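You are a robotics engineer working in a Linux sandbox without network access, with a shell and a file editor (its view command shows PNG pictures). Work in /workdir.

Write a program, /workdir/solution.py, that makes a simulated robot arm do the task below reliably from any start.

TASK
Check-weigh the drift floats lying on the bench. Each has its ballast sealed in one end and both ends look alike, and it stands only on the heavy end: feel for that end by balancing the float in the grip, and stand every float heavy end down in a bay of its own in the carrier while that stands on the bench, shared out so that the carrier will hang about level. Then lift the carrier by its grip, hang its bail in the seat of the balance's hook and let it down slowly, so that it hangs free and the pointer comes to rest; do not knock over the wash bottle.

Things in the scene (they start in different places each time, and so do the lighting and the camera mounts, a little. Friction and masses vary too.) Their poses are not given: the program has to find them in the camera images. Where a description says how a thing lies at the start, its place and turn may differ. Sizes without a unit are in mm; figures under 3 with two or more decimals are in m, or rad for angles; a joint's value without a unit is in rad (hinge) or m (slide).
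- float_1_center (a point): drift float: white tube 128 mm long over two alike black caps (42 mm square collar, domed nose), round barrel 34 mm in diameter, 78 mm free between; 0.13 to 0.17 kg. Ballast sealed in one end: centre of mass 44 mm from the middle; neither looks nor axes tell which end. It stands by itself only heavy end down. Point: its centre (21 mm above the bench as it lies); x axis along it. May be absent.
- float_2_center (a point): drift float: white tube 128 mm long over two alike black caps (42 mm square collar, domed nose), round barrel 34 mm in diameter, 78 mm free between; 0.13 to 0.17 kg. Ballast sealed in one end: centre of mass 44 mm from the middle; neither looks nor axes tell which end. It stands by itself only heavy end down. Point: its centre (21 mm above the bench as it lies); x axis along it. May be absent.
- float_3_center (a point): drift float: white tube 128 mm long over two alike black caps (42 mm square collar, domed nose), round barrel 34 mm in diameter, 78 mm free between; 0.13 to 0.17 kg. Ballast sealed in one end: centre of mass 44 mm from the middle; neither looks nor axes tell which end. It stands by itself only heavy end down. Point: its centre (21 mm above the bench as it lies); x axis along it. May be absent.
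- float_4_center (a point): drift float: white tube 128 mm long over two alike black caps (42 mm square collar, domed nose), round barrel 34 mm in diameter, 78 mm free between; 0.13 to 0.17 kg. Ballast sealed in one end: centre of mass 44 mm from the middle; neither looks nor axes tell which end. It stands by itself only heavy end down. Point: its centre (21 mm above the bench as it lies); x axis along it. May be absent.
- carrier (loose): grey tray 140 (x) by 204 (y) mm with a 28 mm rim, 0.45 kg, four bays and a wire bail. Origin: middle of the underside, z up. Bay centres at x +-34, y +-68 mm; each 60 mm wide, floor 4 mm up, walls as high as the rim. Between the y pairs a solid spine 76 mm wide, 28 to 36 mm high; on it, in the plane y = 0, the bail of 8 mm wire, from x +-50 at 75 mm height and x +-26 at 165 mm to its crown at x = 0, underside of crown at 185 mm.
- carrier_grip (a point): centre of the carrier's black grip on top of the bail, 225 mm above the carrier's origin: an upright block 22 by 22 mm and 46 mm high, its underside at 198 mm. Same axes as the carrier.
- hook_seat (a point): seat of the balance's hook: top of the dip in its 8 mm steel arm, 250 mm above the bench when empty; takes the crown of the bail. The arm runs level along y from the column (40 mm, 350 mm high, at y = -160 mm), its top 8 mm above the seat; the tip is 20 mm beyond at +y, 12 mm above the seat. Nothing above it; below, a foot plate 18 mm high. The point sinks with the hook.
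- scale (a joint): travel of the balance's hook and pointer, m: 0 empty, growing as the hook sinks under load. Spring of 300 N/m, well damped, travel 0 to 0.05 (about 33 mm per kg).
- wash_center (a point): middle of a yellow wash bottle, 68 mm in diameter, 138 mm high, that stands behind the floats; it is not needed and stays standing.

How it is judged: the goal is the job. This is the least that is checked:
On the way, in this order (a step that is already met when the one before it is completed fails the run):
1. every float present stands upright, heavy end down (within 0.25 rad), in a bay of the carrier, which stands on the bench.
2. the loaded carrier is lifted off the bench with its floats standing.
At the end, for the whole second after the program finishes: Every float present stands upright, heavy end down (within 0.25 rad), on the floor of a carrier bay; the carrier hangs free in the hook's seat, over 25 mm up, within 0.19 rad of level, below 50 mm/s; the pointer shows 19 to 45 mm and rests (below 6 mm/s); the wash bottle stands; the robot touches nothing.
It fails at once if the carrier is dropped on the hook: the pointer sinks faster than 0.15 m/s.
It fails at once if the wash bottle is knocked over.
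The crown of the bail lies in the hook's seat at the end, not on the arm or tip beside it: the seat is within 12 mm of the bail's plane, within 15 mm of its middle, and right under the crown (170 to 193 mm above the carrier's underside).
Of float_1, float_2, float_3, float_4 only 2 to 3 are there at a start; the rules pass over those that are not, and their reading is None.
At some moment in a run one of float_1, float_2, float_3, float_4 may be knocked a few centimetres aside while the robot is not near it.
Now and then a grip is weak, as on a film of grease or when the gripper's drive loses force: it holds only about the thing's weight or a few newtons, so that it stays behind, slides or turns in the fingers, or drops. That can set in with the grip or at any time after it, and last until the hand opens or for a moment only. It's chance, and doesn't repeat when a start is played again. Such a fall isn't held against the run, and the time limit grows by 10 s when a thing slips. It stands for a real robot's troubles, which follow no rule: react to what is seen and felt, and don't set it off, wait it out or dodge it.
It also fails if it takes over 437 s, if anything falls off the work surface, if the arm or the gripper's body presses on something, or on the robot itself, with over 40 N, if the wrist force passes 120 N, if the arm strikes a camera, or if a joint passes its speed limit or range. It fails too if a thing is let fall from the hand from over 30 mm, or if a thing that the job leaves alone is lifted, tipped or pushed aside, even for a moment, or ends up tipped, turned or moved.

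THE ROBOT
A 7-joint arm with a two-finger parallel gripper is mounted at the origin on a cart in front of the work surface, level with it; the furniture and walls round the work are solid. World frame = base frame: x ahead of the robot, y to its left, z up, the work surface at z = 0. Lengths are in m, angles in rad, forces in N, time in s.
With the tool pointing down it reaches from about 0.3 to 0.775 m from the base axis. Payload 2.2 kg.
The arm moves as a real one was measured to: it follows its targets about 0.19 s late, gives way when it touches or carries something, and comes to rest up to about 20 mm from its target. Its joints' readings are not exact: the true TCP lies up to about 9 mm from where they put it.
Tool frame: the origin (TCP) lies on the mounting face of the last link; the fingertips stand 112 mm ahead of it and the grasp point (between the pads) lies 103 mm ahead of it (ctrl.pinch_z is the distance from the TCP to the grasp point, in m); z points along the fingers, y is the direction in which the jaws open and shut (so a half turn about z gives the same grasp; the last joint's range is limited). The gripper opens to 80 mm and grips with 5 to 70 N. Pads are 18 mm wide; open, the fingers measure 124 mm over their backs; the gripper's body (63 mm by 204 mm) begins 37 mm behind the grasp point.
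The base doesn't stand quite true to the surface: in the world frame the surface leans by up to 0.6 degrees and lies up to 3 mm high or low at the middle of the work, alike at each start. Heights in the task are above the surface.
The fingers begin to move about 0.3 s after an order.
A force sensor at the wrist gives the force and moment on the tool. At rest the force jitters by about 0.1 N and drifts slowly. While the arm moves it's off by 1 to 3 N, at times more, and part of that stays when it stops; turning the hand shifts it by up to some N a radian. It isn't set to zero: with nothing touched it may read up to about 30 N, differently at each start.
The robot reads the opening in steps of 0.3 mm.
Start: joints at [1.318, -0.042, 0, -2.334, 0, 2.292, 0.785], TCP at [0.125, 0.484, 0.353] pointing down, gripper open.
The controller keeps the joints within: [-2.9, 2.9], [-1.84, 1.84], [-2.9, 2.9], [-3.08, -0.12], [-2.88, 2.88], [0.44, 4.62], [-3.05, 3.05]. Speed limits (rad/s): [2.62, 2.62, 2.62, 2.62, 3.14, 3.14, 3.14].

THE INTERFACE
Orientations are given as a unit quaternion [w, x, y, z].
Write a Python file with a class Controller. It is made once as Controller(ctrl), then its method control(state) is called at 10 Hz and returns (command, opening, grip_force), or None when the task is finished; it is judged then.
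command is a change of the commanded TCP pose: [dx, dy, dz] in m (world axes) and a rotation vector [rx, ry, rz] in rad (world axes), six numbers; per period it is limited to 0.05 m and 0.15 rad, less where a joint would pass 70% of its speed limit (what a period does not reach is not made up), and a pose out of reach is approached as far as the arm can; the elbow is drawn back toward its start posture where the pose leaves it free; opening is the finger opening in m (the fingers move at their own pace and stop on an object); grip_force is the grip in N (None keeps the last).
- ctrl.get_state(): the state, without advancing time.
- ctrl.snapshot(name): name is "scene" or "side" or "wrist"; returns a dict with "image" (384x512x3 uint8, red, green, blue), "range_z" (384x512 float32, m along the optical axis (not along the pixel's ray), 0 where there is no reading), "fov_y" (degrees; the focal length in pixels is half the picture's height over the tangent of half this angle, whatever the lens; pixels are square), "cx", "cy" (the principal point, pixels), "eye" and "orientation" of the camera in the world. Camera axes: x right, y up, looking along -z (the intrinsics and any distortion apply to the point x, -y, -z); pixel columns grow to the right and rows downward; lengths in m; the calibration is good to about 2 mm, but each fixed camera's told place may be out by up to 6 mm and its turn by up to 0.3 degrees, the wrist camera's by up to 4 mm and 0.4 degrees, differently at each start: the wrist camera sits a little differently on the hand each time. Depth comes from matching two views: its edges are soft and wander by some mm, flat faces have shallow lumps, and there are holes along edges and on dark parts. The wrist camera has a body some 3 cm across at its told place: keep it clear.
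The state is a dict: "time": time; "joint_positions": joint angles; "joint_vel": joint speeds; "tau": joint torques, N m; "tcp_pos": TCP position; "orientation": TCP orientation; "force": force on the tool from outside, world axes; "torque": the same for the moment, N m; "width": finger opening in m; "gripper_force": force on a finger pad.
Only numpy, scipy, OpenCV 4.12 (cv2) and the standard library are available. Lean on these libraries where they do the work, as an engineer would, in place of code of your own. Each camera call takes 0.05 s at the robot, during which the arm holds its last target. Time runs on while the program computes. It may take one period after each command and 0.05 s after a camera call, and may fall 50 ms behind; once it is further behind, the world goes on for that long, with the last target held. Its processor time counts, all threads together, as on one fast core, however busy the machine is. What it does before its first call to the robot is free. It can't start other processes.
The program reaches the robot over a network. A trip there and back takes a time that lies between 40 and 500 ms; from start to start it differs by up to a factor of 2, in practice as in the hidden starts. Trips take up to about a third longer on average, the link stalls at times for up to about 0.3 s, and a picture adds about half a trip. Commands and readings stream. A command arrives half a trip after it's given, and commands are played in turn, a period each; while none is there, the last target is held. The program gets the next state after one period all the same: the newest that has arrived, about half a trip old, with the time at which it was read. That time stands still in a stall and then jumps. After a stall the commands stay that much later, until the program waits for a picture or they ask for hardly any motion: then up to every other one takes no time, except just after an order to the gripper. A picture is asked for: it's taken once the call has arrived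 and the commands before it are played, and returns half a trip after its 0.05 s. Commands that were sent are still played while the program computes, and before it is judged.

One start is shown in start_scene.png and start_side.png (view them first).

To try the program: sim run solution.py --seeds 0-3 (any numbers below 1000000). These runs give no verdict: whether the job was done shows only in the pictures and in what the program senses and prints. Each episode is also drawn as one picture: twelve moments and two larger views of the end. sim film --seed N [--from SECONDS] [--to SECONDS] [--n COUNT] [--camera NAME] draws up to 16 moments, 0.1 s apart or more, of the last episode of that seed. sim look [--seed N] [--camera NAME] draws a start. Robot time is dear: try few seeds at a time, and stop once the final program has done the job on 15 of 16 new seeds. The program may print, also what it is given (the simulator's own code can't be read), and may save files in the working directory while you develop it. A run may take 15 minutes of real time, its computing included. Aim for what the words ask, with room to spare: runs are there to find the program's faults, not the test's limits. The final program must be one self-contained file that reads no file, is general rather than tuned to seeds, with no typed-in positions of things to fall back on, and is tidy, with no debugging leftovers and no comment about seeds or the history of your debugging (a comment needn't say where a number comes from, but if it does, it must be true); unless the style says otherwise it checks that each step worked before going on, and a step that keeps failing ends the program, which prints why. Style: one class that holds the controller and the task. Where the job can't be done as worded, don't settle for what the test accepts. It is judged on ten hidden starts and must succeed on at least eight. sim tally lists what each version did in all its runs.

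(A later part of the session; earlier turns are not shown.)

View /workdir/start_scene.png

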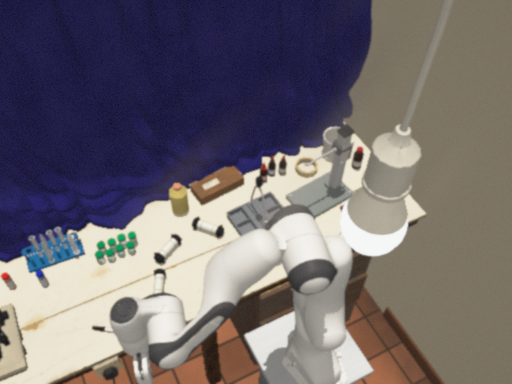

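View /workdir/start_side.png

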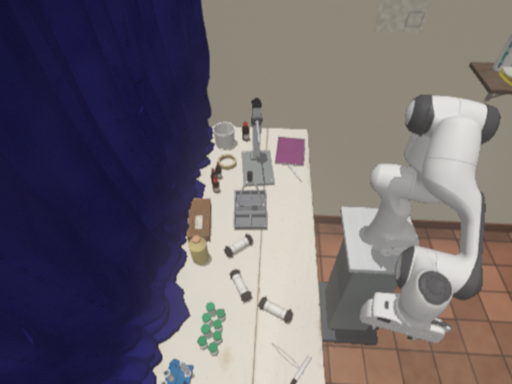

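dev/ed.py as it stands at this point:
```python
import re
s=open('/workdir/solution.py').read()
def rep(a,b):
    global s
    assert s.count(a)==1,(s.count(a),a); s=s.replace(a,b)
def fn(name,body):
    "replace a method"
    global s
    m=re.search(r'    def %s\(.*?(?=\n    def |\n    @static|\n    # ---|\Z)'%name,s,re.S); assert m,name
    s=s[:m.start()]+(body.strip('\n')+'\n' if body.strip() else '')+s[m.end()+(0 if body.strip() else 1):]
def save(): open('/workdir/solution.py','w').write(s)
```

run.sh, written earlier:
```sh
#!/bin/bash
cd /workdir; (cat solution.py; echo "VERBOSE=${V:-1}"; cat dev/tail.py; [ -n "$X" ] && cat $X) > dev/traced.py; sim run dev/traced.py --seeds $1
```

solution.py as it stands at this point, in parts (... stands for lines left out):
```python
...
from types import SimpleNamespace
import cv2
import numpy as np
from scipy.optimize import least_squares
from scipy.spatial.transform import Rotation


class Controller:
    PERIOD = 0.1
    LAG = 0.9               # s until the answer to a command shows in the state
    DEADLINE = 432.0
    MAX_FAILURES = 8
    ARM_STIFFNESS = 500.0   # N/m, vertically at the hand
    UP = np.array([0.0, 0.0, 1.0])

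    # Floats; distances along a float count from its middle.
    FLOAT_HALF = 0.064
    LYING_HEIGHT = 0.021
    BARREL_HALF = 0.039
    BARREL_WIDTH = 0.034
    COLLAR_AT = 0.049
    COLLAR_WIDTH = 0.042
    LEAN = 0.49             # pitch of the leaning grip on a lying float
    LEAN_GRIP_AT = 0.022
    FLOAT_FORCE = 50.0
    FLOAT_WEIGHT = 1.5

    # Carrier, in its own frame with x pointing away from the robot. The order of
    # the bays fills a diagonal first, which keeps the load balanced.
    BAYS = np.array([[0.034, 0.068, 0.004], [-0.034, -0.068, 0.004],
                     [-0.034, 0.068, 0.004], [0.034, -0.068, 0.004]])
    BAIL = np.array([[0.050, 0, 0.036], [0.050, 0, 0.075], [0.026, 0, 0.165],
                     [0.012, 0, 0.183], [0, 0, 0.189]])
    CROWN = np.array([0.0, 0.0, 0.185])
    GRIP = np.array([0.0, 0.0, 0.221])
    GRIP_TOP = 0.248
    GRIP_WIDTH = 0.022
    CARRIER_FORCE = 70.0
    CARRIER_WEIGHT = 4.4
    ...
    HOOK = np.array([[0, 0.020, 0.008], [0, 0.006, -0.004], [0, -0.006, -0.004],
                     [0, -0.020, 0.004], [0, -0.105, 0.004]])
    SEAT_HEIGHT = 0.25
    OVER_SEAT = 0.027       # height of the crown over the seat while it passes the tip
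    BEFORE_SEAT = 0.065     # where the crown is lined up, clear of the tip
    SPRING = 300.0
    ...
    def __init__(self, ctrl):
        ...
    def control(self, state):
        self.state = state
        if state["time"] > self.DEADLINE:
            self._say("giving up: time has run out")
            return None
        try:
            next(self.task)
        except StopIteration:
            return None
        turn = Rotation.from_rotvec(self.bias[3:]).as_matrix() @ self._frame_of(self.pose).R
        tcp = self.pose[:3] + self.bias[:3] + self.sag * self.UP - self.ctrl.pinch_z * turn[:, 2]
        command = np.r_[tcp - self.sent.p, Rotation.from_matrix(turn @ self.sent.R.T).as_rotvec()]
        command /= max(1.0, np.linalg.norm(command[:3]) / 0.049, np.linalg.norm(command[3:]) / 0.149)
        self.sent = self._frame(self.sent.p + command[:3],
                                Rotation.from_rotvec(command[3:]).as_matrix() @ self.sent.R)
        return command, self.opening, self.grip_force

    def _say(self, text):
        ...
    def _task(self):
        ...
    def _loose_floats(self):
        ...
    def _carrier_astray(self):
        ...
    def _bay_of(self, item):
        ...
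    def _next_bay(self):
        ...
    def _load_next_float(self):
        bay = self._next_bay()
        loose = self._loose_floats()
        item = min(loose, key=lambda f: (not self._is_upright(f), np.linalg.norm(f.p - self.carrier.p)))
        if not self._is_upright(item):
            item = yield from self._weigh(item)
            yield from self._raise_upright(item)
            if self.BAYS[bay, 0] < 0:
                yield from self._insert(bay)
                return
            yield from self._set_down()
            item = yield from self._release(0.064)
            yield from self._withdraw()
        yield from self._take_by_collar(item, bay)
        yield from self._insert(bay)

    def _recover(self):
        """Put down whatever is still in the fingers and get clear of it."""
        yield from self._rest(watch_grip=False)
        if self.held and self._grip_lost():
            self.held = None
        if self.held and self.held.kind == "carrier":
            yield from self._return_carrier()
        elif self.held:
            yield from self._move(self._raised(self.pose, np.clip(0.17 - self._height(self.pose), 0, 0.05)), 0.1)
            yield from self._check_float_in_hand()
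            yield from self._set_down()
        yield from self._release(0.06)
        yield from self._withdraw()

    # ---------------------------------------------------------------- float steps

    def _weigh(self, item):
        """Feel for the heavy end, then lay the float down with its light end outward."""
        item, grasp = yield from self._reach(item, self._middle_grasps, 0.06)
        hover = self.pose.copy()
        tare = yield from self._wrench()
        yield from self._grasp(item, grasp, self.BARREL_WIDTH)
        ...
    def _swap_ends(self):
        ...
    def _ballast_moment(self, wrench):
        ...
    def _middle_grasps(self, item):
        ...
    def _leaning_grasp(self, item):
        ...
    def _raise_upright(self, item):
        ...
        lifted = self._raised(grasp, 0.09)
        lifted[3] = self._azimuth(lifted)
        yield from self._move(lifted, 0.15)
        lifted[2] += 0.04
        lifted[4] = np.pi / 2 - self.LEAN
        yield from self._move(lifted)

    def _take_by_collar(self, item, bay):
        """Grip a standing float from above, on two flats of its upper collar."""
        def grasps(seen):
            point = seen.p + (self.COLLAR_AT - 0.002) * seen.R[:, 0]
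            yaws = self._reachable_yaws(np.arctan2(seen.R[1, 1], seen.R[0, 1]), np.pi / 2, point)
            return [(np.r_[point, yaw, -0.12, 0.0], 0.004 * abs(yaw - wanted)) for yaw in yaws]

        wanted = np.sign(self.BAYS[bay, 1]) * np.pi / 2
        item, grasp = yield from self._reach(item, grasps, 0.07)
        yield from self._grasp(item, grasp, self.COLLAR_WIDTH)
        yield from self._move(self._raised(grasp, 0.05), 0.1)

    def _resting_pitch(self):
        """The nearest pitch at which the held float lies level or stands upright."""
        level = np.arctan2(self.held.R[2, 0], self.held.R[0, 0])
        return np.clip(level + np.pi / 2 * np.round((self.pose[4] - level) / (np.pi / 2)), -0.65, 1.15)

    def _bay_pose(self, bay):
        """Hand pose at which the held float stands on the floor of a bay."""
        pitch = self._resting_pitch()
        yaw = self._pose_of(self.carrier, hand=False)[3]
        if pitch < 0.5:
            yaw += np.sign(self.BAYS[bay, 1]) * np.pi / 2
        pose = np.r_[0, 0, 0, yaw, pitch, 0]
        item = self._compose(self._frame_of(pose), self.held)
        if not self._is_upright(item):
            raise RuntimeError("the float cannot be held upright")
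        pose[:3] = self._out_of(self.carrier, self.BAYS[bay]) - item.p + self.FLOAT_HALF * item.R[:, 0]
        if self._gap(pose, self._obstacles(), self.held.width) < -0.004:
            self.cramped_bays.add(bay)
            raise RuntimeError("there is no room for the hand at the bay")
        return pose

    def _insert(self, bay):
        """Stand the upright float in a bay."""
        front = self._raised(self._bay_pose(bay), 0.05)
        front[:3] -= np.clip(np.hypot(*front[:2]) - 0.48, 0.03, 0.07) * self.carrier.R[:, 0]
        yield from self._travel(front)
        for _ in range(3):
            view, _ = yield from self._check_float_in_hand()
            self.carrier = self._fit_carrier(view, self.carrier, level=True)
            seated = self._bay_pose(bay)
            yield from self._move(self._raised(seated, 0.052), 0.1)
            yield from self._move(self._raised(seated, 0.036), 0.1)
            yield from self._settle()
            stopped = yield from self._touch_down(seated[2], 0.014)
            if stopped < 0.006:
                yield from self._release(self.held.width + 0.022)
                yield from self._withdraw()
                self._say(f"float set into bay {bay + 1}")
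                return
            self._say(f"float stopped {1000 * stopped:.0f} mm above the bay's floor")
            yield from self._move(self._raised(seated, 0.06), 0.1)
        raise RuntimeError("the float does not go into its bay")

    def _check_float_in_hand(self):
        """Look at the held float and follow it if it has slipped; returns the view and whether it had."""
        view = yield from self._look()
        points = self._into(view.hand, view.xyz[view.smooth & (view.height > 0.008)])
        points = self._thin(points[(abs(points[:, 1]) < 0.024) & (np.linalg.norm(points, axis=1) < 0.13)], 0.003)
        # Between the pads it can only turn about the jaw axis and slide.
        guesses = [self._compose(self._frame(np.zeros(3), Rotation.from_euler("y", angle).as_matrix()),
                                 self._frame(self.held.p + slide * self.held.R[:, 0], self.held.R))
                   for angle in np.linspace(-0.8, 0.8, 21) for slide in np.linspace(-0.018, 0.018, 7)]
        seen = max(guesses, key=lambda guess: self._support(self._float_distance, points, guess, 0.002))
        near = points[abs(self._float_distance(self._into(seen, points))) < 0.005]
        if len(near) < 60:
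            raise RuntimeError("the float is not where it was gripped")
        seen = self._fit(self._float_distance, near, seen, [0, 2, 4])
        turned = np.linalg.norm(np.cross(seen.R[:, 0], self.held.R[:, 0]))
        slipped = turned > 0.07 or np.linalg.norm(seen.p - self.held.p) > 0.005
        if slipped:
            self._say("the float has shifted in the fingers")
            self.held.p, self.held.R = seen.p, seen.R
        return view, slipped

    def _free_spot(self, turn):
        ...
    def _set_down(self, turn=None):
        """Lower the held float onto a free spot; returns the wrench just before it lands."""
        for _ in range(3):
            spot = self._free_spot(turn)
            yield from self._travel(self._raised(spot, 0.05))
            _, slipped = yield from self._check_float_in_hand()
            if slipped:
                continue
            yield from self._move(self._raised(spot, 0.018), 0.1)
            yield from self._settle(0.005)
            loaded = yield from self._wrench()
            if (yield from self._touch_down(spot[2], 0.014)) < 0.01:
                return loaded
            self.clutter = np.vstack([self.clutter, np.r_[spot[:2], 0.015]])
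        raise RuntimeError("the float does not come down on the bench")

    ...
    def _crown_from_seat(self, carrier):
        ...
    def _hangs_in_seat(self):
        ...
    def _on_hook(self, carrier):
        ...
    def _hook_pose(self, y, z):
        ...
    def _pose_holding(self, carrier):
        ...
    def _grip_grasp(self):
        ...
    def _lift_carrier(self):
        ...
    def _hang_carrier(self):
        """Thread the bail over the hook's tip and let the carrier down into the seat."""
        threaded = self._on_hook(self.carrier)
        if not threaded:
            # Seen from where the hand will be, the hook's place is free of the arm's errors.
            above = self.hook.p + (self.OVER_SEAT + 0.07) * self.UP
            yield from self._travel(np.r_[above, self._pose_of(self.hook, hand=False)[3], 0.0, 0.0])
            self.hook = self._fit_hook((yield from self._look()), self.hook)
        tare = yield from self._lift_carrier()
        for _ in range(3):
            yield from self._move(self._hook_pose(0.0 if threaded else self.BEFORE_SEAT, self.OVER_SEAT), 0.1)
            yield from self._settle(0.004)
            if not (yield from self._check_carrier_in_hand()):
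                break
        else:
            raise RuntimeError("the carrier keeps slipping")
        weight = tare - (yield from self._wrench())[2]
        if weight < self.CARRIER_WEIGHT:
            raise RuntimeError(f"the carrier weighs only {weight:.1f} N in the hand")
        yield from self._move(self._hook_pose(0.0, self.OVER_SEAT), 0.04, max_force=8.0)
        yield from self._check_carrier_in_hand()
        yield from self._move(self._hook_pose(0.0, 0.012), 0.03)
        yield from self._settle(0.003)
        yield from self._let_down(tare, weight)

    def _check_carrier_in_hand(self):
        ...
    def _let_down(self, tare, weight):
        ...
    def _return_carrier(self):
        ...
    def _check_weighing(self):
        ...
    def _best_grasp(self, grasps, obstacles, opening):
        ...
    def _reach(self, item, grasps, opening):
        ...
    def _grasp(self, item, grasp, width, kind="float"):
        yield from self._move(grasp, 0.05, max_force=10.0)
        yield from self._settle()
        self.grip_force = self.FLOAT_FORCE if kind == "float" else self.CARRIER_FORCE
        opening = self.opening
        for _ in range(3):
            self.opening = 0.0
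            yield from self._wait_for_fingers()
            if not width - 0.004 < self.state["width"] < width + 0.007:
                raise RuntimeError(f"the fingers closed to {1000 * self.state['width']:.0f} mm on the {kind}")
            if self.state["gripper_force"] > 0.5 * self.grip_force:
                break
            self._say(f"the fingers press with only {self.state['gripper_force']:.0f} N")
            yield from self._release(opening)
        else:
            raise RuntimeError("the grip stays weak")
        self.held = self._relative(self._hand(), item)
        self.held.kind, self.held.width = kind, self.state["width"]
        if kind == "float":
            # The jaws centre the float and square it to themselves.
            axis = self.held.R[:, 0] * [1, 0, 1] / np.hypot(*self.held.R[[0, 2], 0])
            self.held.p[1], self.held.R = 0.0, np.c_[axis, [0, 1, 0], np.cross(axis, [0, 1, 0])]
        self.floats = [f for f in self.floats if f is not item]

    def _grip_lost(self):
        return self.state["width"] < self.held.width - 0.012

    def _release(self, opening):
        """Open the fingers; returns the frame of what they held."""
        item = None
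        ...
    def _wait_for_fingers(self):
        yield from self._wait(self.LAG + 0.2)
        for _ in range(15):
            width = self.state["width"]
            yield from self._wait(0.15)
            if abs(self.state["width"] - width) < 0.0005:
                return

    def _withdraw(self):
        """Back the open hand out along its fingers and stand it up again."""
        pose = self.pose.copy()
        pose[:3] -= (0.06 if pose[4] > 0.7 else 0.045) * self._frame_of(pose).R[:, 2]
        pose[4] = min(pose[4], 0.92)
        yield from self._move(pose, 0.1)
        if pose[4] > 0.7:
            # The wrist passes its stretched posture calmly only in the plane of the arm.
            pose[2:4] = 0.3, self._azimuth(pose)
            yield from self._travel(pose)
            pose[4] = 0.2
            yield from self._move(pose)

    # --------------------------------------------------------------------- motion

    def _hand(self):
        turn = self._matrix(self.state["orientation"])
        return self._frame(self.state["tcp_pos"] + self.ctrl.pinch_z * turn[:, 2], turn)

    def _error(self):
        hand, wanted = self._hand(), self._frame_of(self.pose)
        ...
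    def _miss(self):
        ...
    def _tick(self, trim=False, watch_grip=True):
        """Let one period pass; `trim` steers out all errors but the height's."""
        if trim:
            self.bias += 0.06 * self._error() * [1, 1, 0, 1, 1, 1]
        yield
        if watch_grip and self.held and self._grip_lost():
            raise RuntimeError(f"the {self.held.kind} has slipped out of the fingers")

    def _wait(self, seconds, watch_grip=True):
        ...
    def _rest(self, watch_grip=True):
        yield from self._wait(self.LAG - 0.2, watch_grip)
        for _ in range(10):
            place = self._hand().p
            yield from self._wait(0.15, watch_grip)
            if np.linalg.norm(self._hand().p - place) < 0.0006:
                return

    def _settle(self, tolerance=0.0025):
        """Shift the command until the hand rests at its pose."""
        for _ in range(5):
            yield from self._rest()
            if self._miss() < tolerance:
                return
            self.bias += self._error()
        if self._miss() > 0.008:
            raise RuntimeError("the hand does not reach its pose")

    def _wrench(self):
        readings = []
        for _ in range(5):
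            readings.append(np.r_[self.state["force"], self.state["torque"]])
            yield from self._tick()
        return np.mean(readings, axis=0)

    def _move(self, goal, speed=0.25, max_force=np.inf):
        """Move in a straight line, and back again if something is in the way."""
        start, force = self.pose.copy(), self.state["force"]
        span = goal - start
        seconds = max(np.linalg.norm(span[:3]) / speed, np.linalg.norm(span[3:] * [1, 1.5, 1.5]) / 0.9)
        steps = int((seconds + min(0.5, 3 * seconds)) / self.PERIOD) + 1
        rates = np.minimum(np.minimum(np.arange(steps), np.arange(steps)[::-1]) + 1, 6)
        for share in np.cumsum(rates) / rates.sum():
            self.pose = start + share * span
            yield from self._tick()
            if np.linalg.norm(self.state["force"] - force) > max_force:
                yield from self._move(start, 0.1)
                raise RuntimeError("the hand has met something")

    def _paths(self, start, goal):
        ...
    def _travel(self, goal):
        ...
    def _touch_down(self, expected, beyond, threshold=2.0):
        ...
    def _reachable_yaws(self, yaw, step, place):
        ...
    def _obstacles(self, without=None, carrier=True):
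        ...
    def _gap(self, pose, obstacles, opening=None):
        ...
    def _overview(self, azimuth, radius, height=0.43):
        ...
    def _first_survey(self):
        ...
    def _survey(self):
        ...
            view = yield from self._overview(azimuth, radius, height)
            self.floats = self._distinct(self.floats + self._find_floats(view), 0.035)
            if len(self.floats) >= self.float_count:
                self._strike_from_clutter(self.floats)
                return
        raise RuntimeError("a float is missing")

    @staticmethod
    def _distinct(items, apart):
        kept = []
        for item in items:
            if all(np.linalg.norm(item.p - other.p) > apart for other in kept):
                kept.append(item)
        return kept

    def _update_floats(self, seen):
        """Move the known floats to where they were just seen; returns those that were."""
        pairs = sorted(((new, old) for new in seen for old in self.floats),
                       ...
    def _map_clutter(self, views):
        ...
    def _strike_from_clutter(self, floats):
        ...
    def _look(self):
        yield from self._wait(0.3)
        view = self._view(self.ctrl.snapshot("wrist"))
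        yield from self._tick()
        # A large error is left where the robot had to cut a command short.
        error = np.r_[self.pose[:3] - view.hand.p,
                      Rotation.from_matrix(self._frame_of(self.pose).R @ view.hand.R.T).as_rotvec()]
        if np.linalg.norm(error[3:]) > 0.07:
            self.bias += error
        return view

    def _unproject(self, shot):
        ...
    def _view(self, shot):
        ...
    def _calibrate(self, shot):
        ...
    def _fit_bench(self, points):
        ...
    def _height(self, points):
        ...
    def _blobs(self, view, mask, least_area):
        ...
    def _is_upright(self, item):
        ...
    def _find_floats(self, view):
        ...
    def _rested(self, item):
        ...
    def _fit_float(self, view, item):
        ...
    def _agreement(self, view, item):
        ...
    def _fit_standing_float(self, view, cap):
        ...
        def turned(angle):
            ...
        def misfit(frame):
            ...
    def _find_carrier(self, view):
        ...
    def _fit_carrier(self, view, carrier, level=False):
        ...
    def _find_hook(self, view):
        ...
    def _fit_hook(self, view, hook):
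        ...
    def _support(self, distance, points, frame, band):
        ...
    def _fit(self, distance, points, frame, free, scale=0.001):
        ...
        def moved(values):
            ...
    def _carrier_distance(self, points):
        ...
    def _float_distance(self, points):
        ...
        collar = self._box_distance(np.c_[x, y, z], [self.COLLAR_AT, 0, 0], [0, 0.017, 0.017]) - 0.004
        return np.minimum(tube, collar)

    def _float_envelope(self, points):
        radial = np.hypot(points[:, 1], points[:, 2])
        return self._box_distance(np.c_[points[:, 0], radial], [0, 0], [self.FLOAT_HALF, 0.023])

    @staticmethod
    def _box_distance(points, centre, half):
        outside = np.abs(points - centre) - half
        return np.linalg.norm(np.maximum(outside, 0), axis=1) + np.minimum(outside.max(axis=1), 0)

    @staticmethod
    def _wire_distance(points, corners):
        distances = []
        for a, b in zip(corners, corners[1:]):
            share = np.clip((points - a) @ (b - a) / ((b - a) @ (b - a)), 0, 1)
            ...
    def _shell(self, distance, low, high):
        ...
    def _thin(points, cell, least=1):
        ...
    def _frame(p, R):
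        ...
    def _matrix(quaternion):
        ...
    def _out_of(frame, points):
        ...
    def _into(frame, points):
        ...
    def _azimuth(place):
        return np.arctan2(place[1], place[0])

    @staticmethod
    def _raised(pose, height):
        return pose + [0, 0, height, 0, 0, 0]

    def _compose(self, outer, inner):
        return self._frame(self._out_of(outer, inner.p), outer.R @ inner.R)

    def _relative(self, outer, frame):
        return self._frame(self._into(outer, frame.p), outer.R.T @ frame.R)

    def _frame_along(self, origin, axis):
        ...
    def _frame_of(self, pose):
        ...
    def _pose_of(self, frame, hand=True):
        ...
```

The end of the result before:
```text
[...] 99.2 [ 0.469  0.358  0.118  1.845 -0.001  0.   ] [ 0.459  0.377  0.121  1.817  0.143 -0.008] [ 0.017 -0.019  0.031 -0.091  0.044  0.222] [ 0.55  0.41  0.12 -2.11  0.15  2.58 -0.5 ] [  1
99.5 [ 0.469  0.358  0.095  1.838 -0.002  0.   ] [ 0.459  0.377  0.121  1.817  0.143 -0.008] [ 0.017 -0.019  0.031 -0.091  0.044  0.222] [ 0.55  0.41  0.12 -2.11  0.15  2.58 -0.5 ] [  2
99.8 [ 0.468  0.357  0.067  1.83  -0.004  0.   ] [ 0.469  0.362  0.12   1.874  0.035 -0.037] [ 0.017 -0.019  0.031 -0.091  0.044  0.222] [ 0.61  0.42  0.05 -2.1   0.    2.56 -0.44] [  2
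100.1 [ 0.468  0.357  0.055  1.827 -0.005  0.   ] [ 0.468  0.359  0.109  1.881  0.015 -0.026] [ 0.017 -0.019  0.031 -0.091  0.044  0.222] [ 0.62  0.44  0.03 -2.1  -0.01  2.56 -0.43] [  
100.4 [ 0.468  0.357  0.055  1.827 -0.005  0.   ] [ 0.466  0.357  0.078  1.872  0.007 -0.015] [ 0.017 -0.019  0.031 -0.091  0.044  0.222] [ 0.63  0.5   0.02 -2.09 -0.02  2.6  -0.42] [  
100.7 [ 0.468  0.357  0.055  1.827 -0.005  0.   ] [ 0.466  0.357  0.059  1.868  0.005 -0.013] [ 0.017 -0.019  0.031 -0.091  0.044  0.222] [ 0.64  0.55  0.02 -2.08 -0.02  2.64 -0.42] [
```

```bash
cd /workdir/dev; python3 - <<'EOF'
from ed import *
rep('''        turn = Rotation.from_rotvec(self.bias[3:]).as_matrix() @ self._frame_of(self.pose).R
        tcp = self.pose[:3] + self.bias[:3] + self.sag * self.UP - self.ctrl.pinch_z * turn[:, 2]
        command = np.r_[tcp - self.sent.p, Rotation.from_matrix(turn @ self.sent.R.T).as_rotvec()]
''','''        command = self._difference(self._target(), self.sent)
''')
fn('_error','''
    def _target(self):
        """The TCP frame to command for the present pose."""
        turn = Rotation.from_rotvec(self.bias[3:]).as_matrix() @ self._frame_of(self.pose).R
        return self._frame(self.pose[:3] + self.bias[:3] + self.sag * self.UP - self.ctrl.pinch_z * turn[:, 2], turn)

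    def _error(self):
        return self._difference(self._frame_of(self.pose), self._hand())

    def _correct(self, error):
        self.bias += error
        if np.linalg.norm(self.bias[3:]) > 0.06:
            # More than friction explains: the robot has cut a command short, so `sent` is wrong.
            biased = self._target()
            self.bias[:] = 0.0
            plain = self._target()
            self.sent = self._frame(self.sent.p + plain.p - biased.p, self.sent.R @ biased.R.T @ plain.R)
''')
rep('''    def _compose(self''','''    @staticmethod
    def _difference(goal, frame):
        return np.r_[goal.p - frame.p, Rotation.from_matrix(goal.R @ frame.R.T).as_rotvec()]

    def _compose(self''')
rep('''        # A large error is left where the robot had to cut a command short.
        error = np.r_[self.pose[:3] - view.hand.p,
                      Rotation.from_matrix(self._frame_of(self.pose).R @ view.hand.R.T).as_rotvec()]
        if np.linalg.norm(error[3:]) > 0.07:
            self.bias += error
''','''        error = self._difference(self._frame_of(self.pose), view.hand)
        if np.linalg.norm(error[3:]) > 0.07:
            self._correct(error)
''')
fn('_settle','''
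    def _settle(self, tolerance=0.0025):
        """Shift the command until the hand rests at its pose, unless something holds it back."""
        force = self.state["force"]
        for _ in range(5):
            yield from self._rest()
            if np.linalg.norm(self.state["force"] - force) > self.CONTACT_FORCE:
                self.pose = self._raised(self.pose, 0.015)
                raise RuntimeError("the hand has met something")
            if self._miss() < tolerance:
                return
            self._correct(self._error())
        if self._miss() > 0.008:
            raise RuntimeError("the hand does not reach its pose")
''')
rep("    MAX_FAILURES = 8\n","    MAX_FAILURES = 8\n    CONTACT_FORCE = 7.0     # a change of force beyond the sensor's error in slow moves\n")
rep("speed=0.25, max_force=np.inf):","speed=0.25, guarded=False):")
rep('"""Move in a straight line, and back again if something is in the way."""','"""Move in a straight line; if guarded, go back again when something is in the way."""')
rep('''            if np.linalg.norm(self.state["force"] - force) > max_force:''','''            if guarded and np.linalg.norm(self.state["force"] - force) > self.CONTACT_FORCE:''')
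rep("0.04, max_force=8.0)","0.04, guarded=True)")
rep("0.05, max_force=10.0)","0.05, guarded=True)")
rep("self._raised(seated, 0.052), 0.1)","self._raised(seated, 0.052), 0.08, guarded=True)")
rep("self._raised(seated, 0.036), 0.1)","self._raised(seated, 0.036), 0.06, guarded=True)")
rep("self._raised(spot, 0.018), 0.1)","self._raised(spot, 0.018), 0.06, guarded=True)")
rep('''        if watch_grip and self.held and self._grip_lost():
            raise RuntimeError(f"the {self.held.kind} has slipped out of the fingers")
''','''        if watch_grip and self.held and abs(self.state["width"] - self.held.width) > 0.0025:
            raise RuntimeError(f"the {self.held.kind} has slipped")
''')
fn('_grip_lost','')
fn('_recover','''
    def _recover(self):
        """Put down whatever is still in the fingers and get clear of it."""
        yield from self._rest(watch_grip=False)
        if self.held:
            self.held.width = self.state["width"]
            if self.held.width < 0.015:
                self.held = None
        if self.held and self.held.kind == "carrier":
            yield from self._return_carrier()
        elif self.held:
            yield from self._move(self._raised(self.pose, np.clip(0.2 - self._height(self.pose), 0, 0.05)), 0.1)
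            yield from self._check_float_in_hand()
            yield from self._set_down()
        yield from self._release(max(0.06, self.state["width"] + 0.015))
        yield from self._withdraw()
''')
rep("max(0.06, self.state[\"width\"] + 0.015)","np.clip(self.state[\"width\"] + 0.015, 0.06, 0.08)")
rep('''        # Between the pads it can only turn about the jaw axis and slide.
        guesses = [self._compose(self._frame(np.zeros(3), Rotation.from_euler("y", angle).as_matrix()),
                                 self._frame(self.held.p + slide * self.held.R[:, 0], self.held.R))
                   for angle in np.linspace(-0.8, 0.8, 21) for slide in np.linspace(-0.018, 0.018, 7)]
        seen = max(guesses, key=lambda guess: self._support(self._float_distance, points, guess, 0.002))
''','''        # Between the pads it can turn about the jaw axis and slide; the nearest guess wins a tie.
        seen, best_score = None, -np.inf
        for angle in np.linspace(-0.8, 0.8, 21):
            turn = self._frame(np.zeros(3), Rotation.from_euler("y", angle).as_matrix())
            for slide in np.linspace(-0.042, 0.042, 15):
                guess = self._compose(turn, self._frame(self.held.p + slide * self.held.R[:, 0], self.held.R))
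                score = self._support(self._float_distance, points, guess, 0.002) - 300 * abs(slide)
                if score > best_score:
                    seen, best_score = guess, score
''')
rep("; the nearest guess wins a tie.",".")
fn('_withdraw','''
    def _withdraw(self):
        """Back the open hand out along its fingers and stand it up again."""
        pose = self.pose.copy()
        leaning = pose[4] > 0.35 and abs(pose[3] - self._azimuth(pose)) < 1.2
        pose[:3] -= (0.06 if leaning else 0.045) * self._frame_of(pose).R[:, 2]
        pose[4] = min(pose[4], 0.92)
        yield from self._move(pose, 0.1)
        if leaning:
            # The wrist passes its stretched posture calmly only in the plane of the arm.
            pose[2:4] = 0.3, self._azimuth(pose)
            yield from self._travel(pose)
        if abs(pose[4]) > 0.35:
            pose[2], pose[4] = max(pose[2], 0.18), 0.15
            yield from self._travel(pose)
''')
fn('_take_by_collar','''
    def _take_by_collar(self, item, bay):
        """Grip a standing float from above, on two flats of its upper collar."""
        def grasps(seen):
            point = seen.p + self.COLLAR_GRIP_AT * seen.R[:, 0]
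            yaws = self._reachable_yaws(np.arctan2(seen.R[1, 1], seen.R[0, 1]), np.pi / 2, point)
            return [(np.r_[point, yaw, pitch, 0.0], 0.004 * abs(yaw - outward)) for yaw in yaws]

        # At the bay the hand leans away from the bail, and further if the camera must pass under the hook.
        outward = self._bay_yaw(bay, from_above=True)
        seated = self._out_of(self.carrier, self.BAYS[bay]) + (self.FLOAT_HALF + self.COLLAR_GRIP_AT) * self.UP
        pitch = max((-0.12, -0.22, -0.32), key=lambda pitch: min(
            0.008, self._room_at_bay(np.r_[seated, outward, pitch, 0.0], self.COLLAR_WIDTH)))
        item, grasp = yield from self._reach(item, grasps, 0.07)
        yield from self._grasp(item, grasp, self.COLLAR_WIDTH)
        yield from self._move(self._raised(grasp, 0.05), 0.1)

    def _bay_yaw(self, bay, from_above):
        return self._pose_of(self.carrier, hand=False)[3] + from_above * np.sign(self.BAYS[bay, 1]) * np.pi / 2

    def _room_at_bay(self, seated, width):
        obstacles = self._obstacles()
        return min(self._gap(self._raised(seated, height), obstacles, width) for height in (0.0, 0.025, 0.05))
''')
rep("    COLLAR_WIDTH = 0.042\n","    COLLAR_WIDTH = 0.042\n    COLLAR_GRIP_AT = 0.047\n")
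fn('_bay_pose','''
    def _bay_pose(self, bay):
        """Hand pose at which the held float stands on the floor of a bay."""
        pitch = self._resting_pitch()
        pose = np.r_[0, 0, 0, self._bay_yaw(bay, from_above=pitch < 0.3), pitch, 0]
        item = self._compose(self._frame_of(pose), self.held)
        if not self._is_upright(item) or 0.3 < pitch < 0.9:
            raise RuntimeError("the float sits askew in the fingers")
        pose[:3] = self._out_of(self.carrier, self.BAYS[bay]) - item.p + self.FLOAT_HALF * item.R[:, 0]
        if self._room_at_bay(pose, self.held.width) < -0.003:
            self.cramped_bays.add(bay)
            raise RuntimeError("there is no room for the hand at the bay")
        return pose
''')
save()
t=open('tail.py').read()
t+='''    def _room_at_bay(s,p,w):
        r=super()._room_at_bay(p,w)
        if VERBOSE: s._say('  room %.4f pitch %.2f'%(r,p[4]))
        return r
    def _correct(s,e):
        super()._correct(e)
        if not s.bias.any(): s._say('  RESYNC %s'%e)
'''
open('tail.py','w').write(t)
EOF
(cat inj.py; cat <<'EOF'
FAULTS=[(lambda s:s.held.R[2,0]<-.3 and s.held.width<.038 and s.pose[2]>.06 and any(s._bay_of(f)==0 for f in s.floats),'weak'),
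 (lambda s:s.held.kind=='carrier' and crown(s)[1]<.15,'drop')]
EOF
) > x1.py; X=dev/x1.py ./run.sh 2,6 | grep -v "  carrier _check_w\|moment"
```

```text
seed 2: ran (280.96 s, 0.87 s of it while the program computed)
  peaks (forces smoothed over 0.04 s; joint_speed as a share of its limit): {'wrist_N': 7.95, 'joint_speed': 0.56}
  printed:
    tag 38372
    mount [-0.0028  0.001   0.001 ]
    [  9.1 s]   carrier _find_carrier [ 0.5897 -0.1211  0.0014] d [ 0.0031 -0.0086  0.0026] ypr [-0.0586  0.0228 -0.009 ]
    [  9.1 s]   hook [ 0.5523 -0.2931  0.255 ] d [-0.0004  0.0007  0.0021] h 0.2526
    [  9.1 s] found 2 floats, the carrier and the hook
    [ 37.6 s]   touch 0.0007 err [0.0005 0.0006]
    [ 52.8 s]   WEAK force 15.1
    [ 63.3 s]   touch 0.0020 err [-0.0001 -0.0005]
    [ 68.9 s]   room 0.0254 pitch -0.12
    [ 68.9 s]   room 0.0330 pitch -0.22
    [ 68.9 s]   room 0.0374 pitch -0.32
    [ 80.2 s]   room 0.0035 pitch -0.12
    [ 85.2 s]   carrier _insert [ 0.5915 -0.1198  0.003 ] d [0.0018 0.0013 0.0016] ypr [-0.0707  0.0229 -0.0087]
    [ 85.2 s]   room 0.0035 pitch -0.12
    [ 94.8 s]   touch -0.0002 err [-0.0004 -0.0007]
    [ 97.2 s] float set into bay 1
    [101.0 s]   carrier _find_carrier [ 0.5892 -0.1229  0.0021] d [ 0.0017 -0.003   0.0017] ypr [-0.0742  0.0203 -0.0102]
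    [104.0 s]   survey [(0, array([0.037, 0.069, 0.068])), (None, array([-0.22 ,  0.262,  0.024]))]
    [126.0 s]   touch -0.0001 err [-0.     -0.0007]
    [136.5 s] INJECT weak at [ 0.4498  0.1752  0.067   0.3754 -0.4782  0.    ]
    [137.0 s]   WEAK force 5.0
    [140.3 s]   room 0.0036 pitch 1.09
    [143.9 s] the float has shifted in the fingers
    [143.9 s]   carrier _insert [ 0.589  -0.1182  0.0038] d [-0.0002  0.0046  0.0017] ypr [-0.0569  0.0201 -0.0106]
    [143.9 s] step failed: the float sits askew in the fingers
    [157.4 s]   touch -0.0006 err [-0.0005  0.0002]
    [164.9 s]   carrier _find_carrier [ 0.5884 -0.1231  0.002 ] d [ 0.0021 -0.0037  0.0015] ypr [-0.0715  0.0205 -0.0148]
    [168.1 s]   survey [(0, array([0.038, 0.07 , 0.069])), (None, array([-0.092,  0.155,  0.066]))]
    [168.1 s]   room -0.0095 pitch -0.12
    [168.1 s]   room -0.0016 pitch -0.22
    [168.1 s]   room -0.0130 pitch -0.32
    [183.3 s]   room -0.0013 pitch -0.22
    [188.6 s]   carrier _insert [ 0.5891 -0.1234  0.0007] d [ 0.0007 -0.0003 -0.0013] ypr [-0.0721  0.0205 -0.0148]
    [188.6 s]   room -0.0001 pitch -0.22
    [196.5 s]   touch 0.0019 err [-0.001   0.0001]
    [198.8 s] float set into bay 2
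    [204.6 s]   carrier _find_carrier [ 0.5894 -0.1232  0.0022] d [ 0.0018 -0.0036  0.0016] ypr [-0.0992  0.0257 -0.0137]
    [207.7 s]   survey [(0, array([0.035, 0.071, 0.068])), (1, array([-0.029, -0.07 ,  0.069]))]
    [211.2 s]   hook [ 0.5517 -0.2925  0.2561] d [-0.0006  0.0005  0.0011] h 0.2531
    [213.5 s]   carrier _lift_carrier [ 0.587 -0.123  0.002] d [-0.0024  0.0003 -0.0001] ypr [-0.0755  0.009  -0.0219]
    [224.0 s]   carrier _check_carrier_in_hand [ 0.5888 -0.1234  0.0388] d [-0.0008 -0.     -0.0005] ypr [-0.0652  0.0135 -0.0192]
    [224.5 s] INJECT drop at [ 0.5757 -0.1474  0.2868 -0.0457  0.0075 -0.0169]
    [225.3 s] step failed: the carrier has slipped
    [225.3 s]   WEAK force 0.0
    [231.3 s]   carrier _find_carrier [ 0.5775 -0.1609  0.0121] d [0.0018 0.0096 0.0007] ypr [-0.0788  0.0178 -0.0994]
    [234.4 s]   survey [(0, array([0.04 , 0.085, 0.068])), (1, array([-0.026, -0.062,  0.069]))]
    [237.9 s]   hook [ 0.5518 -0.2928  0.2561] d [ 0.0001 -0.0002  0.    ] h 0.2531
    [240.2 s]   carrier _lift_carrier [ 0.5761 -0.1612  0.0117] d [-0.0014 -0.0004 -0.0004] ypr [-0.0764  0.0129 -0.106 ]
    [249.7 s]   carrier _check_carrier_in_hand [ 0.5782 -0.1631  0.0532] d [ 0.0001 -0.0003  0.0002] ypr [-0.0794  0.0193 -0.1124]
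    [254.7 s]   carrier _check_carrier_in_hand [ 0.5503 -0.228   0.0979] d [ 0.0003 -0.0002  0.    ] ypr [0.0372 0.0059 0.0042]
    [258.5 s]   carrier _check_carrier_in_hand [ 0.5502 -0.2888  0.1005] d [ 0.      0.0001 -0.0006] ypr [ 0.0355 -0.0008  0.0012]
    [261.8 s]   let down weight 7.63
    [279.3 s] done: 2 floats, hook down by 27 mm, tilt 0.02 rad
    qmin [-0.87 -0.37 -0.37 -2.9  -0.65  1.76 -2.34] qmax [ 1.32  0.8   0.6  -1.73  0.39  4.42  2.11] maxbias [0.006 0.005 0.007 0.017 0.029 0.027]
seed 6: ran (366.03 s, 2.37 s of it while the program computed)
  peaks (forces smoothed over 0.04 s; joint_speed as a share of its limit): {'wrist_N': 9.43, 'joint_speed': 0.75}
  printed:
    tag 22620
    mount [ 0.0009  0.002  -0.0026]
    [  8.4 s]   carrier _find_carrier [ 0.5748 -0.0882  0.0039] d [ 0.001  -0.0032  0.0037] ypr [-0.0906  0.0141 -0.0036]
    [  8.4 s]   hook [ 0.5516 -0.27    0.2566] d [-0.0003 -0.0029  0.0004] h 0.2507
    [  8.4 s] found 3 floats, the carrier and the hook
    [ 30.6 s]   touch 0.0004 err [0.0002 0.0011]
    [ 51.1 s]   touch 0.0009 err [-0.0005 -0.001 ]
    [ 56.5 s]   room 0.0258 pitch -0.12
    [ 56.5 s]   room 0.0341 pitch -0.22
    [ 56.5 s]   room 0.0344 pitch -0.32
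    [ 67.2 s]   room 0.0037 pitch -0.12
    [ 69.7 s]   carrier _insert [ 0.5761 -0.0889  0.0034] d [ 0.0013 -0.0007 -0.0005] ypr [-0.087   0.0141 -0.0036]
    [ 69.7 s]   room 0.0037 pitch -0.12
    [ 78.9 s]   touch -0.0003 err [-0.0004 -0.0001]
    [ 81.2 s] float set into bay 1
    [ 84.7 s]   carrier _find_carrier [ 0.575  -0.0901  0.0043] d [ 0.002  -0.0013  0.0028] ypr [-0.0781  0.0129 -0.0024]
    [ 87.4 s]   survey [(0, array([0.034, 0.069, 0.068])), (None, array([-0.027,  0.38 ,  0.021])), (None, array([-0.132,  0.514,  0.022]))]
    [114.5 s]   touch 0.0006 err [0.0042 0.0019]
    [129.5 s] INJECT weak at [ 0.5439  0.2494  0.0687  0.432  -0.4805  0.    ]
    [129.9 s]   WEAK force 5.0
    [133.4 s]   room 0.0038 pitch 1.08
    [139.0 s]   carrier _insert [ 0.5743 -0.0881  0.004 ] d [-0.0007  0.002  -0.0002] ypr [-0.0628  0.0128 -0.0026]
    [139.0 s]   room 0.0038 pitch 1.08
    [145.2 s]   touch 0.0183 err [0.0002 0.0002]
    [145.2 s] float stopped 18 mm above the bay's floor
    [147.1 s] the float has shifted in the fingers
    [147.1 s]   carrier _insert [ 0.5744 -0.0883  0.0037] d [ 0.0001 -0.0002 -0.0003] ypr [-0.0795  0.0129 -0.0024]
    [147.1 s] step failed: the float sits askew in the fingers
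    [163.6 s]   touch -0.0027 err [-0.0006 -0.0004]
    [171.0 s]   RESYNC [ 0.0028  0.0048  0.033  -0.0063  0.0944 -0.0216]
    [171.0 s]   carrier _find_carrier [ 0.567  -0.0879  0.0003] d [-0.0002 -0.0016  0.0028] ypr [-0.0667 -0.0024  0.0011]
    [173.5 s]   survey [(0, array([0.034, 0.07 , 0.067])), (None, array([-0.079,  0.156,  0.063])), (None, array([-0.128,  0.51 ,  0.017]))]
    [173.5 s]   room 0.0092 pitch -0.12
    [173.5 s]   room 0.0136 pitch -0.22
    [173.5 s]   room 0.0020 pitch -0.32
    [177.5 s]   RESYNC [ 0.1922  0.2553  0.1223  0.1092  0.2038 -0.256 ]
    [177.5 s] step failed: the float is no longer where it was
    [185.1 s]   RESYNC [ 0.0988  0.0475  0.1098 -0.1641  0.2815 -0.3766]
    [185.1 s]   carrier _find_carrier [ 0.5686 -0.092   0.    ] d [0.0015 0.0006 0.0044] ypr [-0.0632 -0.0071 -0.0046]
    [188.0 s]   survey [(0, array([0.038, 0.068, 0.068])), (None, array([-0.075,  0.155,  0.063])), (None, array([-0.119,  0.518,  0.021]))]
    [188.0 s]   room 0.0067 pitch -0.12
    [188.0 s]   room 0.0112 pitch -0.22
    [188.0 s]   room -0.0024 pitch -0.32
    [204.4 s]   room 0.0038 pitch -0.22
    [209.1 s]   carrier _insert [ 0.5691 -0.0934  0.0035] d [ 0.0005 -0.0014  0.0034] ypr [-0.069  -0.0071 -0.0046]
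    [209.1 s]   room 0.0038 pitch -0.22
    [217.3 s]   touch -0.0027 err [-0.0009  0.0001]
    [219.6 s] float set into bay 2
    [225.3 s]   carrier _find_carrier [ 0.5768 -0.0916  0.0046] d [ 0.0013 -0.0017  0.003 ] ypr [-0.0642  0.0101  0.0081]
    [228.0 s]   survey [(0, array([0.034, 0.069, 0.067])), (1, array([-0.041, -0.067,  0.069])), (None, array([-0.127,  0.517,  0.015]))]
    [242.2 s] the float has shifted in the fingers
    [255.5 s]   touch -0.0005 err [0.0042 0.0035]
    [270.3 s] the fingers press with only 3 N
    [277.3 s]   room 0.0037 pitch 1.08
    [280.9 s]   carrier _insert [ 0.5758 -0.0848  0.0031] d [-0.001   0.0068 -0.0015] ypr [-0.0458  0.0103  0.0079]
    [280.9 s]   room 0.0037 pitch 1.08
    [292.8 s]   touch -0.0008 err [ 0.0003 -0.0003]
    [298.2 s] float set into bay 3
    [300.2 s]   carrier _find_carrier [ 0.5756 -0.0908  0.0046] d [ 0.0023 -0.0026  0.0029] ypr [-0.0611  0.0124  0.0017]
    [302.8 s]   survey [(0, array([0.035, 0.068, 0.067])), (1, array([-0.038, -0.068,  0.068])), (2, array([-0.03 ,  0.071,  0.067]))]
    [306.0 s]   hook [ 0.5509 -0.2692  0.2564] d [-0.0008  0.0007 -0.0002] h 0.2511
    [308.2 s]   carrier _lift_carrier [ 0.5744 -0.092   0.004 ] d [-0.0012 -0.0012 -0.0006] ypr [-0.0758  0.0062 -0.0043]
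    [318.3 s]   carrier _check_carrier_in_hand [ 0.5761 -0.094   0.0438] d [ 0.0001 -0.0013 -0.0007] ypr [-0.0718  0.0096 -0.008 ]
    [318.8 s] INJECT drop at [ 0.5653 -0.1213  0.2873 -0.0304  0.0047 -0.0026]
    [319.5 s] step failed: the carrier has slipped
    [319.5 s]   WEAK force 0.0
    [325.1 s]   carrier _find_carrier [ 0.5704 -0.1351  0.0147] d [0.0014 0.0102 0.0021] ypr [-0.0103  0.0121 -0.0947]
    [328.4 s]   survey [(0, array([0.033, 0.083, 0.067])), (1, array([-0.036, -0.054,  0.067])), (None, array([-0.068,  0.049,  0.051]))]
    [328.4 s] step failed: there is no room for the hand
    [334.4 s]   carrier _find_carrier [ 0.5715 -0.1354  0.0144] d [0.0037 0.0134 0.0023] ypr [-0.0072  0.0132 -0.0995]
    [337.3 s]   survey [(0, array([0.034, 0.082, 0.067])), (1, array([-0.037, -0.054,  0.068])), (None, array([-0.069,  0.049,  0.051]))]
    [337.3 s] step failed: there is no room for the hand
    [343.3 s]   carrier _find_carrier [ 0.5714 -0.1346  0.0145] d [0.0034 0.013  0.0024] ypr [-0.0042  0.0151 -0.0975]
    [346.3 s]   survey [(0, array([0.034, 0.08 , 0.067])), (1, array([-0.038, -0.055,  0.067])), (None, array([-0.067,  0.049,  0.051]))]
    [346.3 s] step failed: there is no room for the hand
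    [352.2 s]   carrier _find_carrier [ 0.5716 -0.136   0.0146] d [0.0039 0.0116 0.0024] ypr [-0.0139  0.008  -0.0943]
    [355.3 s]   survey [(0, array([0.033, 0.083, 0.067])), (1, array([-0.038, -0.054,  0.067])), (None, array([-0.069,  0.05 ,  0.05 ]))]
    [355.3 s] step failed: there is no room for the hand
    [361.4 s]   carrier _find_carrier [ 0.5708 -0.1344  0.0145] d [0.0021 0.0132 0.0022] ypr [-0.0041  0.0141 -0.0992]
    [364.4 s]   survey [(0, array([0.034, 0.08 , 0.067])), (1, array([-0.037, -0.056,  0.067])), (None, array([-0.067,  0.048,  0.051]))]
    [364.4 s] step failed: there is no room for the hand
    [364.4 s] giving up: the steps keep failing
    qmin [-2.9  -1.39 -0.37 -2.97 -2.27  1.74 -2.34] qmax [ 1.32  1.04  2.71 -1.5   0.34  4.61  3.06] maxbias [0.018 0.018 0.07  0.026 0.043 0.023]
seed 2 drawn, picture: /workdir/pics/film_21_2.png
seed 6 drawn, picture: /workdir/pics/film_21_6.png
2 run
```

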